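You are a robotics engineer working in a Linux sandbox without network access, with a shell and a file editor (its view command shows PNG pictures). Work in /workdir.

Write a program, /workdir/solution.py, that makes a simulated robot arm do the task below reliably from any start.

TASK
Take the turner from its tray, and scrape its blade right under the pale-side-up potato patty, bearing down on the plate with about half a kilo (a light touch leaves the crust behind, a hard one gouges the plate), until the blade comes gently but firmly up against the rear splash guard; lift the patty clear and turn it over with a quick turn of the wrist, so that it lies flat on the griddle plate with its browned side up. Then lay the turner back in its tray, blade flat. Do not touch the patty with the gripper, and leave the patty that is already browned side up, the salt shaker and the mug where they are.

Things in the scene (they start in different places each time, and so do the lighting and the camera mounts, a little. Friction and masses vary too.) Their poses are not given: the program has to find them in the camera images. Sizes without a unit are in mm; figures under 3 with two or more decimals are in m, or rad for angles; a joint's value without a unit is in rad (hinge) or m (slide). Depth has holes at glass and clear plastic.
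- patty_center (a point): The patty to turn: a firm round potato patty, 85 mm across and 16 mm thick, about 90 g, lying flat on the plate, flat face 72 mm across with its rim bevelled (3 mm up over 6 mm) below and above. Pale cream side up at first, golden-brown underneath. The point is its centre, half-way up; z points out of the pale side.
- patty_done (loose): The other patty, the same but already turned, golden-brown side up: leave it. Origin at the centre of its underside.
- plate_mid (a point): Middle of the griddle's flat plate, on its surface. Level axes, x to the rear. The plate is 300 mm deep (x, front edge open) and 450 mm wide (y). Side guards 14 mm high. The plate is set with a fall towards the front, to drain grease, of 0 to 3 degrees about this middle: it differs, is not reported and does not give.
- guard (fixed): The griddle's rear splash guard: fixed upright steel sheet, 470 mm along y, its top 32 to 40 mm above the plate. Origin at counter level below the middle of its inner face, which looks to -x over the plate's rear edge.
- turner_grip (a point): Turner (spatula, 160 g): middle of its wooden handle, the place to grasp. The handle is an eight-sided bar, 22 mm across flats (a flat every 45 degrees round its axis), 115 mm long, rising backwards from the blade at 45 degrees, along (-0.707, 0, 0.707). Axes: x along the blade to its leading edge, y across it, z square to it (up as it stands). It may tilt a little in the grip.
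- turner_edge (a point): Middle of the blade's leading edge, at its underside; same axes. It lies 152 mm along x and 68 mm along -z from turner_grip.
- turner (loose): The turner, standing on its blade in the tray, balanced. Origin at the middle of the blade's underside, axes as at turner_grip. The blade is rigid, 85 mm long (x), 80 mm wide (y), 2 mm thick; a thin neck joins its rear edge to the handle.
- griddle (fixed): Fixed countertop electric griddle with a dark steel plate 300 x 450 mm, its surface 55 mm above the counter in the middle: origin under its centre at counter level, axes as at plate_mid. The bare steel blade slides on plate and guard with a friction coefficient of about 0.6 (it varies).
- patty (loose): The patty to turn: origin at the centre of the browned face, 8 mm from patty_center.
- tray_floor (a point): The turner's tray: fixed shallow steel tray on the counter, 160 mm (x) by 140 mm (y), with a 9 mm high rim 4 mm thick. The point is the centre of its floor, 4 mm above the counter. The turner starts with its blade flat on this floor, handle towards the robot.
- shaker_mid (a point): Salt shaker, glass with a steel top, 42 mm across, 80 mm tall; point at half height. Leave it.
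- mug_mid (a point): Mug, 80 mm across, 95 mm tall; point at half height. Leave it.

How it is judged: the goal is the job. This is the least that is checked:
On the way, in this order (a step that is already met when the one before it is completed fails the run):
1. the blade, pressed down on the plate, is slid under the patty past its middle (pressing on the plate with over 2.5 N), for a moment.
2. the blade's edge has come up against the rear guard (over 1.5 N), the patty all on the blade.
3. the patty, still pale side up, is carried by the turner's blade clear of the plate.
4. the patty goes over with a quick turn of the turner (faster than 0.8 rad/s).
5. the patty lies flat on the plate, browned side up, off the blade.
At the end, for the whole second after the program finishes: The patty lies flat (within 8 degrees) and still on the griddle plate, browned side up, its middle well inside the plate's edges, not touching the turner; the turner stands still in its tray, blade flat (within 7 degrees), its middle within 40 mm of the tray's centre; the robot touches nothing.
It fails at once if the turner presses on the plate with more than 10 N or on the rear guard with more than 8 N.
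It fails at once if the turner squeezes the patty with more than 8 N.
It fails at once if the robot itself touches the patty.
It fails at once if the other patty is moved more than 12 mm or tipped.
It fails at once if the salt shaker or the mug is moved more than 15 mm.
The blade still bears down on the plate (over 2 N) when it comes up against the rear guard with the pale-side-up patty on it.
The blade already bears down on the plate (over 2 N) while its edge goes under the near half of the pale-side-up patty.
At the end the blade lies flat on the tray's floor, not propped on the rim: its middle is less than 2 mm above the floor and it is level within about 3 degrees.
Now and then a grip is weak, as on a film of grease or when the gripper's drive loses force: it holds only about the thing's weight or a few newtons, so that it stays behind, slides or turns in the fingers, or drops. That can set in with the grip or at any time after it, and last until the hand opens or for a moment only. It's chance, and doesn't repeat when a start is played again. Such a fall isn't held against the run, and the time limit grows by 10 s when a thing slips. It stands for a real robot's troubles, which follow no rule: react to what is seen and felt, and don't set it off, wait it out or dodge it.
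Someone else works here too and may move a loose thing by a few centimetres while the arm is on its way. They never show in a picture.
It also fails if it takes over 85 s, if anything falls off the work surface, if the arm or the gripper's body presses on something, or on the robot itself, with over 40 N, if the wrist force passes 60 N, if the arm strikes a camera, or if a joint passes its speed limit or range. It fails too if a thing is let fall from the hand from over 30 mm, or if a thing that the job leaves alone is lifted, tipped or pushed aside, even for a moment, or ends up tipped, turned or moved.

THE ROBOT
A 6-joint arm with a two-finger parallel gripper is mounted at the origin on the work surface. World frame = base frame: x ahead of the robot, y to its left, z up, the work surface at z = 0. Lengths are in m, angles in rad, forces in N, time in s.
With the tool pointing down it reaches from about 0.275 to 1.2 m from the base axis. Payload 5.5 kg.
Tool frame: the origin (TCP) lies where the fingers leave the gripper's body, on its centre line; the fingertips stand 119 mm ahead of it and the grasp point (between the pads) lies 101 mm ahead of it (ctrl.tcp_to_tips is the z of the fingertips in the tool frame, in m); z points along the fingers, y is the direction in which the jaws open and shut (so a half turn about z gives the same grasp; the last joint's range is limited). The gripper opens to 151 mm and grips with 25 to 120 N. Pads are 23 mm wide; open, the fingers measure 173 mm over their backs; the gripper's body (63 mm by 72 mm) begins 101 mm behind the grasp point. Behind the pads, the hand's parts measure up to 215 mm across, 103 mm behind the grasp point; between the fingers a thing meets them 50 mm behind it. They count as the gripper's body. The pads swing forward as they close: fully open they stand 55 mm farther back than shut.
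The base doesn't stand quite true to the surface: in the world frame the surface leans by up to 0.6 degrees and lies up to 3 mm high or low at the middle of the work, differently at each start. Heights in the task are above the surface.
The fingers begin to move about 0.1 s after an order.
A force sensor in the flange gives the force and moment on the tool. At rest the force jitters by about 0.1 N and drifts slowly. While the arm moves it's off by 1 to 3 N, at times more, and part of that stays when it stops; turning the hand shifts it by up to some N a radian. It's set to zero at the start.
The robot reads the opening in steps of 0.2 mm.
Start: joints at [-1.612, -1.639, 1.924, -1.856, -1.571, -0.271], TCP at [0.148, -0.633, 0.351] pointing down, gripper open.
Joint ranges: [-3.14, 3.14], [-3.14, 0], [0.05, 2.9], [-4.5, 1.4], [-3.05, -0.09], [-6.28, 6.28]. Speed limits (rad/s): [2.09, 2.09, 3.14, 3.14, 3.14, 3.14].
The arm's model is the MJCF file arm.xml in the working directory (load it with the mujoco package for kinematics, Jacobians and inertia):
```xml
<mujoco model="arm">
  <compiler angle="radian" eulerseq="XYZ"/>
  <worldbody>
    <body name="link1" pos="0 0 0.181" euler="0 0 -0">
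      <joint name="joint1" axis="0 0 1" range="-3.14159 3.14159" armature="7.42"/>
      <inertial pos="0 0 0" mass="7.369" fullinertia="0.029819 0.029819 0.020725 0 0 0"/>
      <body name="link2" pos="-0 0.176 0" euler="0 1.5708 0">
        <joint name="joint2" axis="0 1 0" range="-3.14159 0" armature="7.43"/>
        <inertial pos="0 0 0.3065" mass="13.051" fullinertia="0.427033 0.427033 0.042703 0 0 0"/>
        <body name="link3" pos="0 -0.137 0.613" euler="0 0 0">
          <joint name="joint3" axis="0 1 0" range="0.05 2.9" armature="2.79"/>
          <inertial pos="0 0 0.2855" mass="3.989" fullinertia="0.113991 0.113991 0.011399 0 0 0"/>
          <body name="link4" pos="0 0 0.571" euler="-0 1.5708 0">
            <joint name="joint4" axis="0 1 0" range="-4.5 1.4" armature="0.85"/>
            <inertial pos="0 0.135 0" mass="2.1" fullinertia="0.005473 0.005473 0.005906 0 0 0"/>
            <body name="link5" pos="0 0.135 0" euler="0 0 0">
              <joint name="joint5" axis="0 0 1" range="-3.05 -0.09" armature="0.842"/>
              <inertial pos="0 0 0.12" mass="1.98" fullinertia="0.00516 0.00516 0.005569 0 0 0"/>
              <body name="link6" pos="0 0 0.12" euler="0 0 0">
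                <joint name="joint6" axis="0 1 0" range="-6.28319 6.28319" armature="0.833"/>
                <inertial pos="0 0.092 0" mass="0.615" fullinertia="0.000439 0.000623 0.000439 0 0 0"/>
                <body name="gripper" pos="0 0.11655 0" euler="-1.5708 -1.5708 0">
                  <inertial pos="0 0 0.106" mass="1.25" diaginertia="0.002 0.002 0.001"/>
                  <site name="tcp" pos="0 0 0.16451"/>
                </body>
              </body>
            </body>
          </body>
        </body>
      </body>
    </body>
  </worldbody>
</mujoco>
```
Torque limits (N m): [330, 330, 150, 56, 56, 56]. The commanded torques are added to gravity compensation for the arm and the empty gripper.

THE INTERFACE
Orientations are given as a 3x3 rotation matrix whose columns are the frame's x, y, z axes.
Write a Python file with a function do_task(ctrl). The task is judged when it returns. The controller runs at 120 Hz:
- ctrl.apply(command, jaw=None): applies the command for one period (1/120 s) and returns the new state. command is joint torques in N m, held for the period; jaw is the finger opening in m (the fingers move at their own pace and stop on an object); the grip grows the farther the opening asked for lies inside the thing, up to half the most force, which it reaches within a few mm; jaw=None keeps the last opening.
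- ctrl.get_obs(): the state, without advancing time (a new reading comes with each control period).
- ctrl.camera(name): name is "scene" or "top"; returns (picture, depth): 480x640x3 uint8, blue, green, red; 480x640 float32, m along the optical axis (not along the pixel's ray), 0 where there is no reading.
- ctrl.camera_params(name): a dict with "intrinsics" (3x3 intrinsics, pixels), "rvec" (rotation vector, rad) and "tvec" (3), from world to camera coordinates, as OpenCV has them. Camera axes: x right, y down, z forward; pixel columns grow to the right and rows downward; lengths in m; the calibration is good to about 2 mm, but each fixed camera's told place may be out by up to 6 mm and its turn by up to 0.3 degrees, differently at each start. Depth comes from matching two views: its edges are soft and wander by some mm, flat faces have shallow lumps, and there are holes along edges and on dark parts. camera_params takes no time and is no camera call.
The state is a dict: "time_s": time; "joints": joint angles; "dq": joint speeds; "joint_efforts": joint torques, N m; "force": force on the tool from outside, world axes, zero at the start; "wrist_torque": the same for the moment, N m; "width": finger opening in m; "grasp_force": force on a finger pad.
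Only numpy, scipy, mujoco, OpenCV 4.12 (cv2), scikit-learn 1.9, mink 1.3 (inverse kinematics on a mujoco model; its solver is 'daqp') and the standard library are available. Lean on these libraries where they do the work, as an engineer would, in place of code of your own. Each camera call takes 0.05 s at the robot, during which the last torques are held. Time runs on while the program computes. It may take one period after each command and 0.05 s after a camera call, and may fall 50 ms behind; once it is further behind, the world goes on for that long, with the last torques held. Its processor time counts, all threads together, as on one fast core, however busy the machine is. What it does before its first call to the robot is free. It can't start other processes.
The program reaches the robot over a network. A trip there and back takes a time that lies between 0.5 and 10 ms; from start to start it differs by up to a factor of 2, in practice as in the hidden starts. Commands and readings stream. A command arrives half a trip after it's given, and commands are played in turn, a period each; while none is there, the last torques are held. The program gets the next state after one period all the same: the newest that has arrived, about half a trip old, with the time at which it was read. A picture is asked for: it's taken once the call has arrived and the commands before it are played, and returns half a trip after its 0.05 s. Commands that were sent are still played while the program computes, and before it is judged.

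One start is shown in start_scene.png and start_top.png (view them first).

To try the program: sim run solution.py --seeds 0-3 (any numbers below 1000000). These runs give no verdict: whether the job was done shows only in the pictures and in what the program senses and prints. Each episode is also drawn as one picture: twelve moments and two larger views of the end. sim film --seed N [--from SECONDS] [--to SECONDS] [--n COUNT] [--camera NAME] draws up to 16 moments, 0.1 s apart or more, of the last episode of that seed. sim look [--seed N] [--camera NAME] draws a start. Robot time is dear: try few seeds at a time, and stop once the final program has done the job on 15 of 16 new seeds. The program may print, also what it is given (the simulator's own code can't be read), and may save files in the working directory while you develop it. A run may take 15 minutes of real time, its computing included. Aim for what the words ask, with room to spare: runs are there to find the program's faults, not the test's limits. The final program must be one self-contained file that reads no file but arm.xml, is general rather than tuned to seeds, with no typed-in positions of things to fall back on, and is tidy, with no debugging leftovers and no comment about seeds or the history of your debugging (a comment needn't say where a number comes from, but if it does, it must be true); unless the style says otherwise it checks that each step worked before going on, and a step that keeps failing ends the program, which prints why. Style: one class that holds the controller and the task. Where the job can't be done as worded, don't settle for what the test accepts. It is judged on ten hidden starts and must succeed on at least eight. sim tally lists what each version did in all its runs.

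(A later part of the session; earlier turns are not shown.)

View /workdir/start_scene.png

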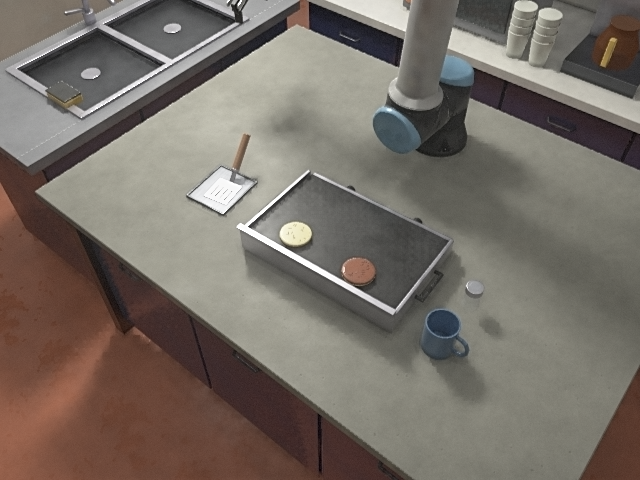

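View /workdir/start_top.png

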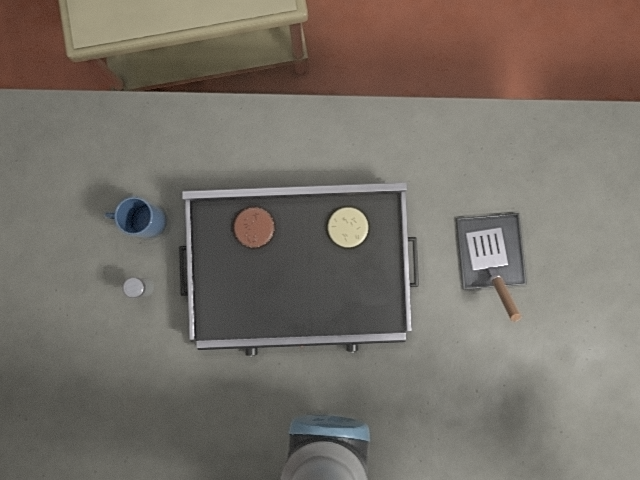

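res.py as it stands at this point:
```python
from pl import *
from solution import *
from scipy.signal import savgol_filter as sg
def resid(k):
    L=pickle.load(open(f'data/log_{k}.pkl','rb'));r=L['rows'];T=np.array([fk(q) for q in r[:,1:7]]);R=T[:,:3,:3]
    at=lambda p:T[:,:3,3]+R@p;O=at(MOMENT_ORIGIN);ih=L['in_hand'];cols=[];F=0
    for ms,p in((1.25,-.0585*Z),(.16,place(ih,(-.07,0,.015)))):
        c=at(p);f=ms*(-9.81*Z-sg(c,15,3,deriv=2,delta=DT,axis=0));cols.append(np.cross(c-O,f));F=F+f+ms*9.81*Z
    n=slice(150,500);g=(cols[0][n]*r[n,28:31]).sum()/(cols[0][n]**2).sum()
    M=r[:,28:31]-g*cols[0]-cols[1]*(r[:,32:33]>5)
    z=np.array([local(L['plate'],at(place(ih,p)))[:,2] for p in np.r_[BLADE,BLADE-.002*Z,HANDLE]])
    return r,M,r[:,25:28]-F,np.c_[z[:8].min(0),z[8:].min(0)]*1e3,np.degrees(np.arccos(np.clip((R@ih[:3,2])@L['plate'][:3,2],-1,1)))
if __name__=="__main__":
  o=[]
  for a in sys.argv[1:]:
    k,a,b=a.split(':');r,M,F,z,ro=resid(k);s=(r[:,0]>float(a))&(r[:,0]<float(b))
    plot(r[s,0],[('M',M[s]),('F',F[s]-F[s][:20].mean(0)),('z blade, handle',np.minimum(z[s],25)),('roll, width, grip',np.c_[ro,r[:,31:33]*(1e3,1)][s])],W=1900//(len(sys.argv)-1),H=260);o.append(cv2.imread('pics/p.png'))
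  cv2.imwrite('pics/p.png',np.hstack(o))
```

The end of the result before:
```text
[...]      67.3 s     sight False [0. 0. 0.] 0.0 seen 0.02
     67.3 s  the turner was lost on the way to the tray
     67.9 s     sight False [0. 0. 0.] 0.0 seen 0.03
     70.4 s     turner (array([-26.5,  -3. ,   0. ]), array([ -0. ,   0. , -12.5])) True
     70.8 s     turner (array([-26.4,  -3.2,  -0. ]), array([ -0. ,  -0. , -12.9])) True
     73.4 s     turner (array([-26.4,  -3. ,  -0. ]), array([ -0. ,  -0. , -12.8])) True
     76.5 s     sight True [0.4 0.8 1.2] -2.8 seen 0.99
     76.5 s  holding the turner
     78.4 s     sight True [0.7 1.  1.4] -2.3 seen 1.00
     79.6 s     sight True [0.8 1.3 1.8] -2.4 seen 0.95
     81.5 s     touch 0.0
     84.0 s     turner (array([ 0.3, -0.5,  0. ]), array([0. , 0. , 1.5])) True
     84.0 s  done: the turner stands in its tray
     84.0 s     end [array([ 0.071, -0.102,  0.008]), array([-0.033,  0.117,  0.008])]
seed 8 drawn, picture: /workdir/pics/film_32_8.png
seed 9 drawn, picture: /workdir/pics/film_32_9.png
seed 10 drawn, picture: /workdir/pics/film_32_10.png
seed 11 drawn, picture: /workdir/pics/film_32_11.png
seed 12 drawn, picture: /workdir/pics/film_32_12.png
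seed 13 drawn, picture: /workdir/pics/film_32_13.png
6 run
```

```bash
cd /workdir; grep -A8 "log 32388" o.txt; python res.py 47847:9.6:14 47847:39.5:44 47847:54.5:59.5 47847:74:79; python - <<'E'
import pickle,cv2,numpy as np
np.set_printoptions(precision=2,suppress=True,linewidth=170)
r=pickle.load(open('data/log_47847.pkl','rb'))['rows'];print(r[::120,32],r[::120,31]*1e3)
o=[]
for k,t in((73204,36.6),(87283,37.7),(81406,57.5)):
    P=pickle.load(open(f'data/log_{k}.pkl','rb'))['pics'];o.append(np.vstack([min((p for p in P if p[1]==n),key=lambda p:abs(p[0]-t))[2] for n in('top','scene')]))
cv2.imwrite('pics/m.png',np.hstack(o))
E
```

View /workdir/pics/p.png

View /workdir/pics/m.png

```text
    log 32388 (21, 0.25, 0.023)
      0.8 s     turner None True
      1.2 s     turner (array([14.6, 12.7,  0. ]), array([ 0. , -0. ,  5.2])) True
      3.7 s     turner (array([14.6, 12.8,  0. ]), array([-0. , -0. ,  5.2])) True
      5.9 s  the grip has lost its force
      6.2 s     sight True [ 3.1 -0.7  0.7] -1.4 seen 1.00
      8.1 s     sight True [ 3.3 -0.5 -1.4] -1.4 seen 0.97
      9.2 s     sight True [ 3.4 -0.4 -0.6] -1.6 seen 1.00
     11.2 s     touch -1.1
[ 0.    0.    0.    0.    0.   15.15 59.83 59.84 39.4  39.38 64.24 64.23 64.18 64.29 64.37 64.36 64.49  0.    0.    0.    0.   59.87 59.89 59.85 59.86 59.9  59.9  61.17
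 32.39 30.13 30.14  0.    0.    0.    0.    0.   50.07 50.08 50.08 64.3  64.3  64.24 64.36 64.42 64.42 64.6   0.    0.    0.    0.   59.84 59.88 59.85 59.87 59.89 59.89
 59.92 60.01 60.01 60.07 60.04 60.14 60.14 60.15 60.14 60.14 60.14 60.18 60.15 60.15 60.12 60.14 60.02 60.23 60.19 60.16 60.27 60.29 60.29 60.35 60.35 60.35 60.37  0.
  0.  ] [150.77  53.93  53.93  53.93  53.93  21.36  19.58  19.58  20.47  20.47  19.22  19.22  19.22  19.22  19.22  19.22  19.22  53.93  53.93  53.93  53.93  19.58  19.58  19.58
  19.58  19.58  19.58  19.4   20.65  20.83  20.83  34.35  53.93  53.93  53.93  43.61  19.94  19.94  19.94  19.22  19.22  19.22  19.22  19.22  19.22  19.22  53.93  53.93
  53.93  53.93  19.58  19.58  19.58  19.58  19.58  19.58  19.58  19.58  19.58  19.58  19.58  19.58  19.58  19.58  19.58  19.58  19.58  19.58  19.58  19.58  19.58  19.58
  19.58  19.58  19.58  19.58  19.58  19.58  19.58  19.58  19.58  19.58  19.58  47.35  53.93]
```

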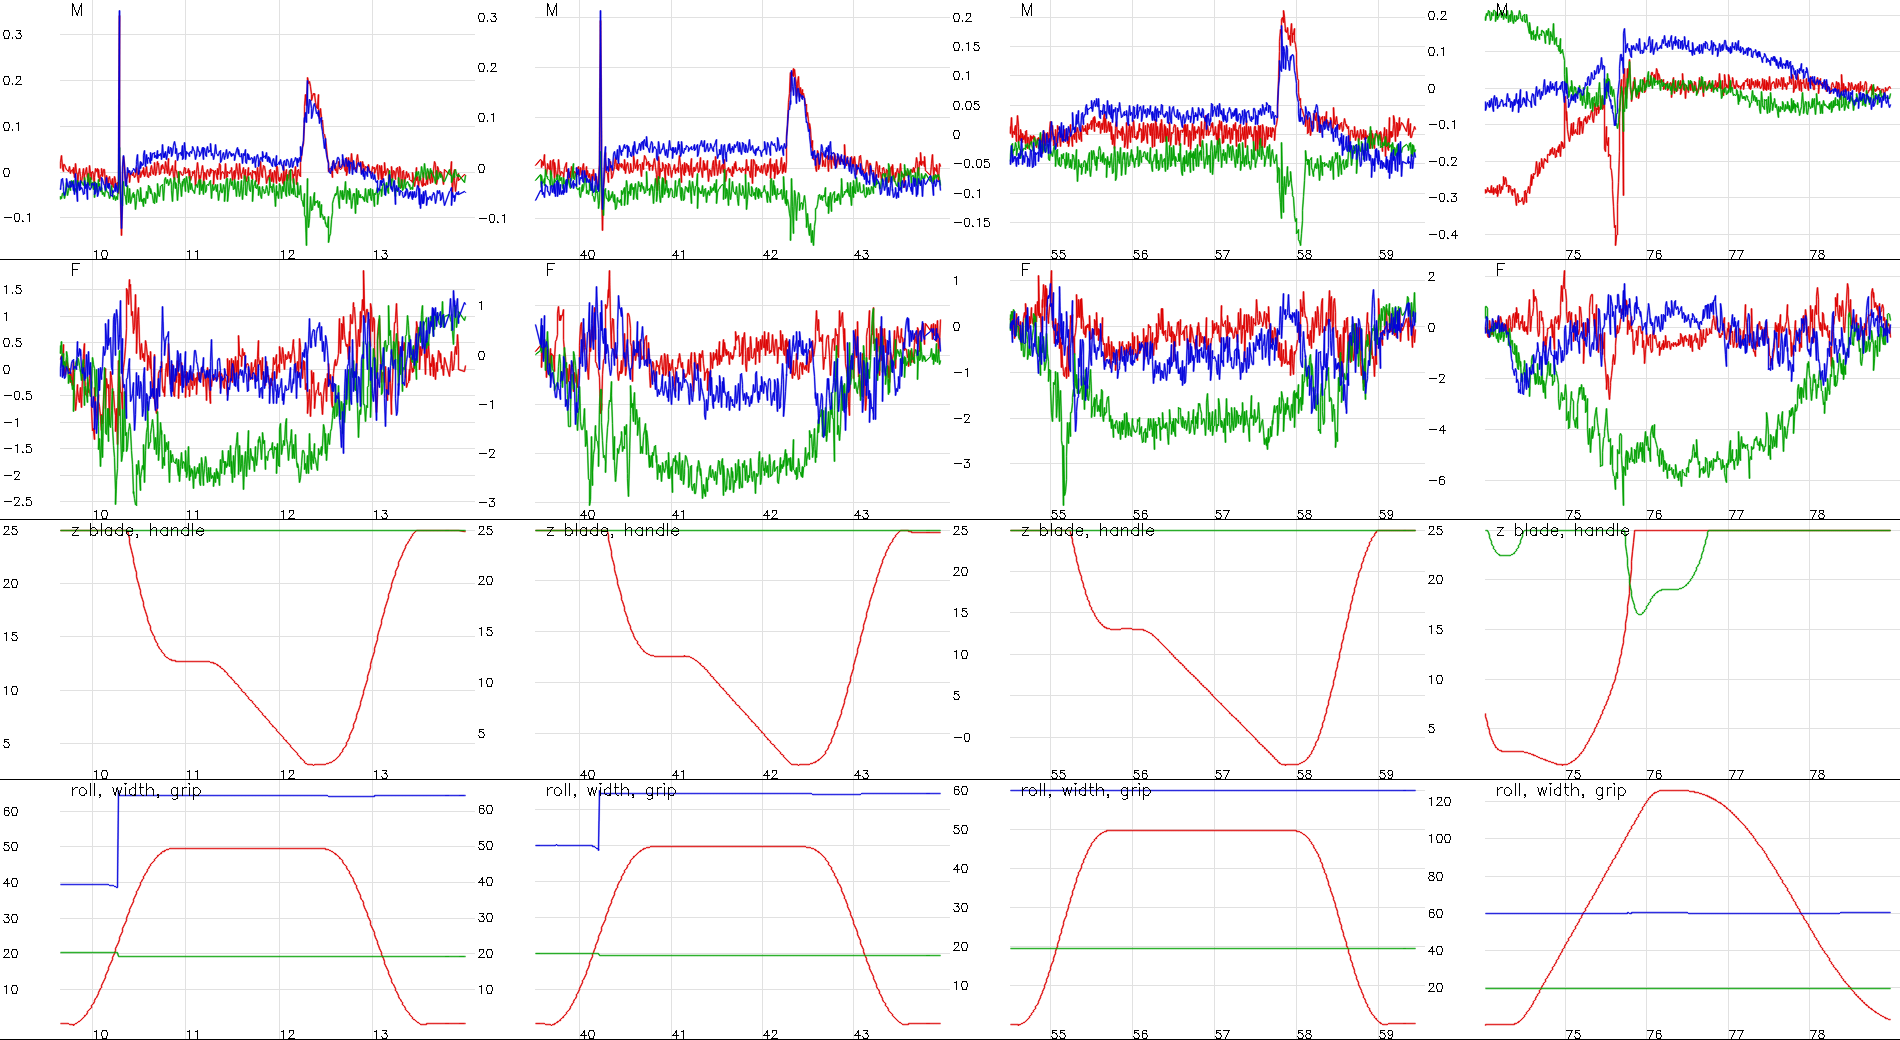

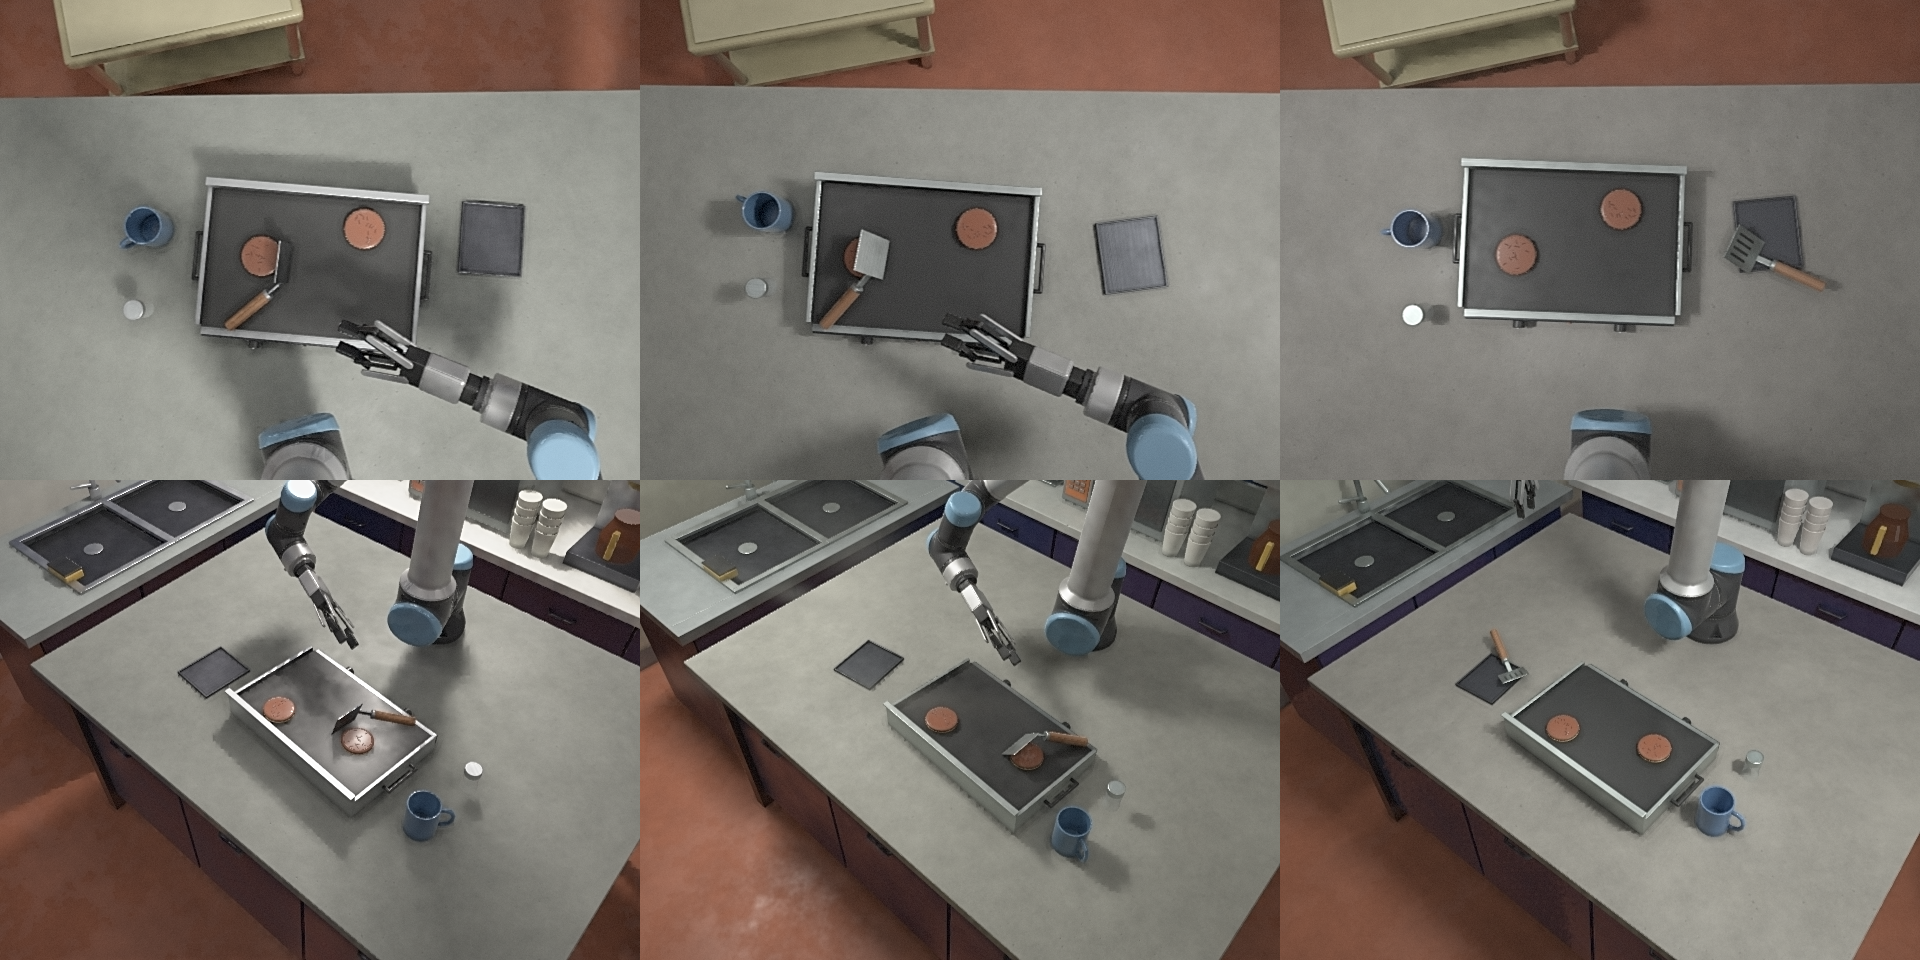

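```bash
cd /workdir; python res.py 47847:5:9.5 47847:36:39.5 32388:5:12 2290:7.8:25; python - <<'E'
import pickle,numpy as np
np.set_printoptions(precision=1,suppress=True,linewidth=200)
for k,a,b,n in((47847,6.8,8.2,3),(47847,36.7,37.3,1),(32388,5.3,6.3,2),(32388,6.3,12,20),(2290,8.2,9.2,3)):
    r=pickle.load(open(f'data/log_{k}.pkl','rb'))['rows'];r=r[(r[:,0]>a)&(r[:,0]<b)][::n];print(k,a,'\n',r[:,32],'\n',r[:,31]*1e3)
E
```

View /workdir/pics/p.png

```text
47847 6.8 
 [59.8 59.8 59.8 59.8 59.8 59.8 59.8 59.8 59.8 59.8 59.8 59.8 59.8 59.8 59.8 59.8 59.8 59.8 59.8 59.8 59.8 59.8 59.8 59.8 59.8 59.8 59.8 59.8 59.8 59.8 59.8 59.8 59.8 59.8 59.8 59.8 59.8 59.8 59.8
 59.8 59.8 59.8 59.8 59.8 59.8 59.8 59.8 59.8 59.8 59.8 49.3 43.5 41.  40.  39.6 39.5] 
 [19.6 19.6 19.6 19.6 19.6 19.6 19.6 19.6 19.6 19.6 19.6 19.6 19.6 19.6 19.6 19.6 19.6 19.6 19.6 19.6 19.6 19.6 19.6 19.6 19.6 19.6 19.6 19.6 19.6 19.6 19.6 19.6 19.6 19.6 19.6 19.6 19.6 19.6 19.6
 19.6 19.6 19.6 19.6 19.6 19.6 19.6 19.6 19.6 19.6 19.6 19.9 20.3 20.3 20.5 20.5 20.5]
47847 36.7 
 [ 0.   0.   0.   0.   0.   0.   0.   0.   0.   0.   0.   0.   0.   0.   0.   0.   0.   0.   0.   0.   0.   0.   0.   0.   0.   0.   0.   0.5  5.9 15.1 24.5 33.4 41.9 50.2 58.5 60.  59.8 59.8 59.8
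 59.8 59.9 59.9 59.9 59.9 59.9 59.9 59.9 59.9 59.8 59.8 59.7 59.8 59.8 59.8 59.8 59.8 59.8 59.8 59.8 59.8 59.8 59.8 59.8 59.8 59.8 59.8 59.8 59.8 59.8 59.8 59.8] 
 [38.3 37.7 37.  36.5 36.  35.2 34.7 34.2 33.5 32.9 32.4 31.7 31.1 30.6 29.9 29.4 28.8 28.3 27.6 27.1 26.5 25.8 25.3 24.7 24.  23.5 23.  22.2 21.7 21.4 21.  20.6 20.3 19.9 19.6 19.6 19.6 19.6 19.6
 19.6 19.6 19.6 19.6 19.6 19.6 19.6 19.6 19.6 19.6 19.6 19.6 19.6 19.6 19.6 19.6 19.6 19.6 19.6 19.6 19.6 19.6 19.6 19.6 19.6 19.6 19.6 19.6 19.6 19.6 19.6 19.6]
32388 5.3 
 [ 0.   0.   0.   0.   0.   0.   0.   0.   0.   0.2  0.2  0.3  0.4  0.6 16.1 33.8 51.1 60.  59.9 59.9 59.9 59.9 59.9 59.9 59.9 59.9 59.9 59.9 59.9 59.6 59.6 59.6 59.6 29.7 19.9 13.3 11.8 10.7 10.1
  9.9  9.7  9.7  9.6  9.6  9.6  9.6  9.6  9.6  9.6  9.6  9.6  9.6  9.6  9.6] 
 [37.7 36.5 35.2 34.2 32.9 31.7 30.6 29.4 28.3 27.1 25.8 24.7 23.5 22.2 21.4 20.6 19.9 19.6 19.6 19.6 19.6 19.6 19.6 19.6 19.6 19.6 19.6 19.6 19.6 19.6 19.6 19.6 19.6 20.8 21.2 21.5 21.5 21.5 21.5
 21.5 21.7 21.7 21.7 21.7 21.7 21.7 21.7 21.7 21.7 21.7 21.7 21.7 21.7 21.7]
32388 6.3 
 [ 9.6 63.7 63.7 63.7 63.7 63.7 63.7 63.7 63.7 63.7 63.7 63.7 63.7 63.7 63.7 63.7 63.7 63.7 63.7 63.7 63.7 63.7 63.7 63.7 63.7 63.7 63.7 63.7 63.8 63.8 63.8 63.8  0. ] 
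 [21.7 19.4 19.4 19.4 19.4 19.4 19.4 19.4 19.4 19.4 19.4 19.4 19.4 19.4 19.4 19.4 19.4 19.4 19.4 19.4 19.4 19.4 19.4 19.4 19.4 19.4 19.4 19.4 19.4 19.4 19.4 19.4 22.6]
2290 8.2 
 [60.9 60.9 60.9 60.9 60.9 60.9 60.9 60.9 60.9 13.2  0.2  1.3 13.1  3.8  1.   2.8  5.7  3.9  2.8  4.3  4.6 24.9 59.  60.7 60.4 60.4 60.4 60.4 60.5 60.4 60.4 60.4 60.4 60.4 60.4 60.4 60.4 60.4 60.4
 60.4] 
 [18.9 18.9 18.9 18.9 18.9 18.9 18.9 18.9 18.9 21.5 23.5 23.9 24.  24.  24.  24.  24.  24.  24.  24.  24.  21.9 19.  19.  19.  19.  19.  19.  19.  19.  19.  19.  19.  19.  19.  19.  19.  19.  19.
 19. ]
```

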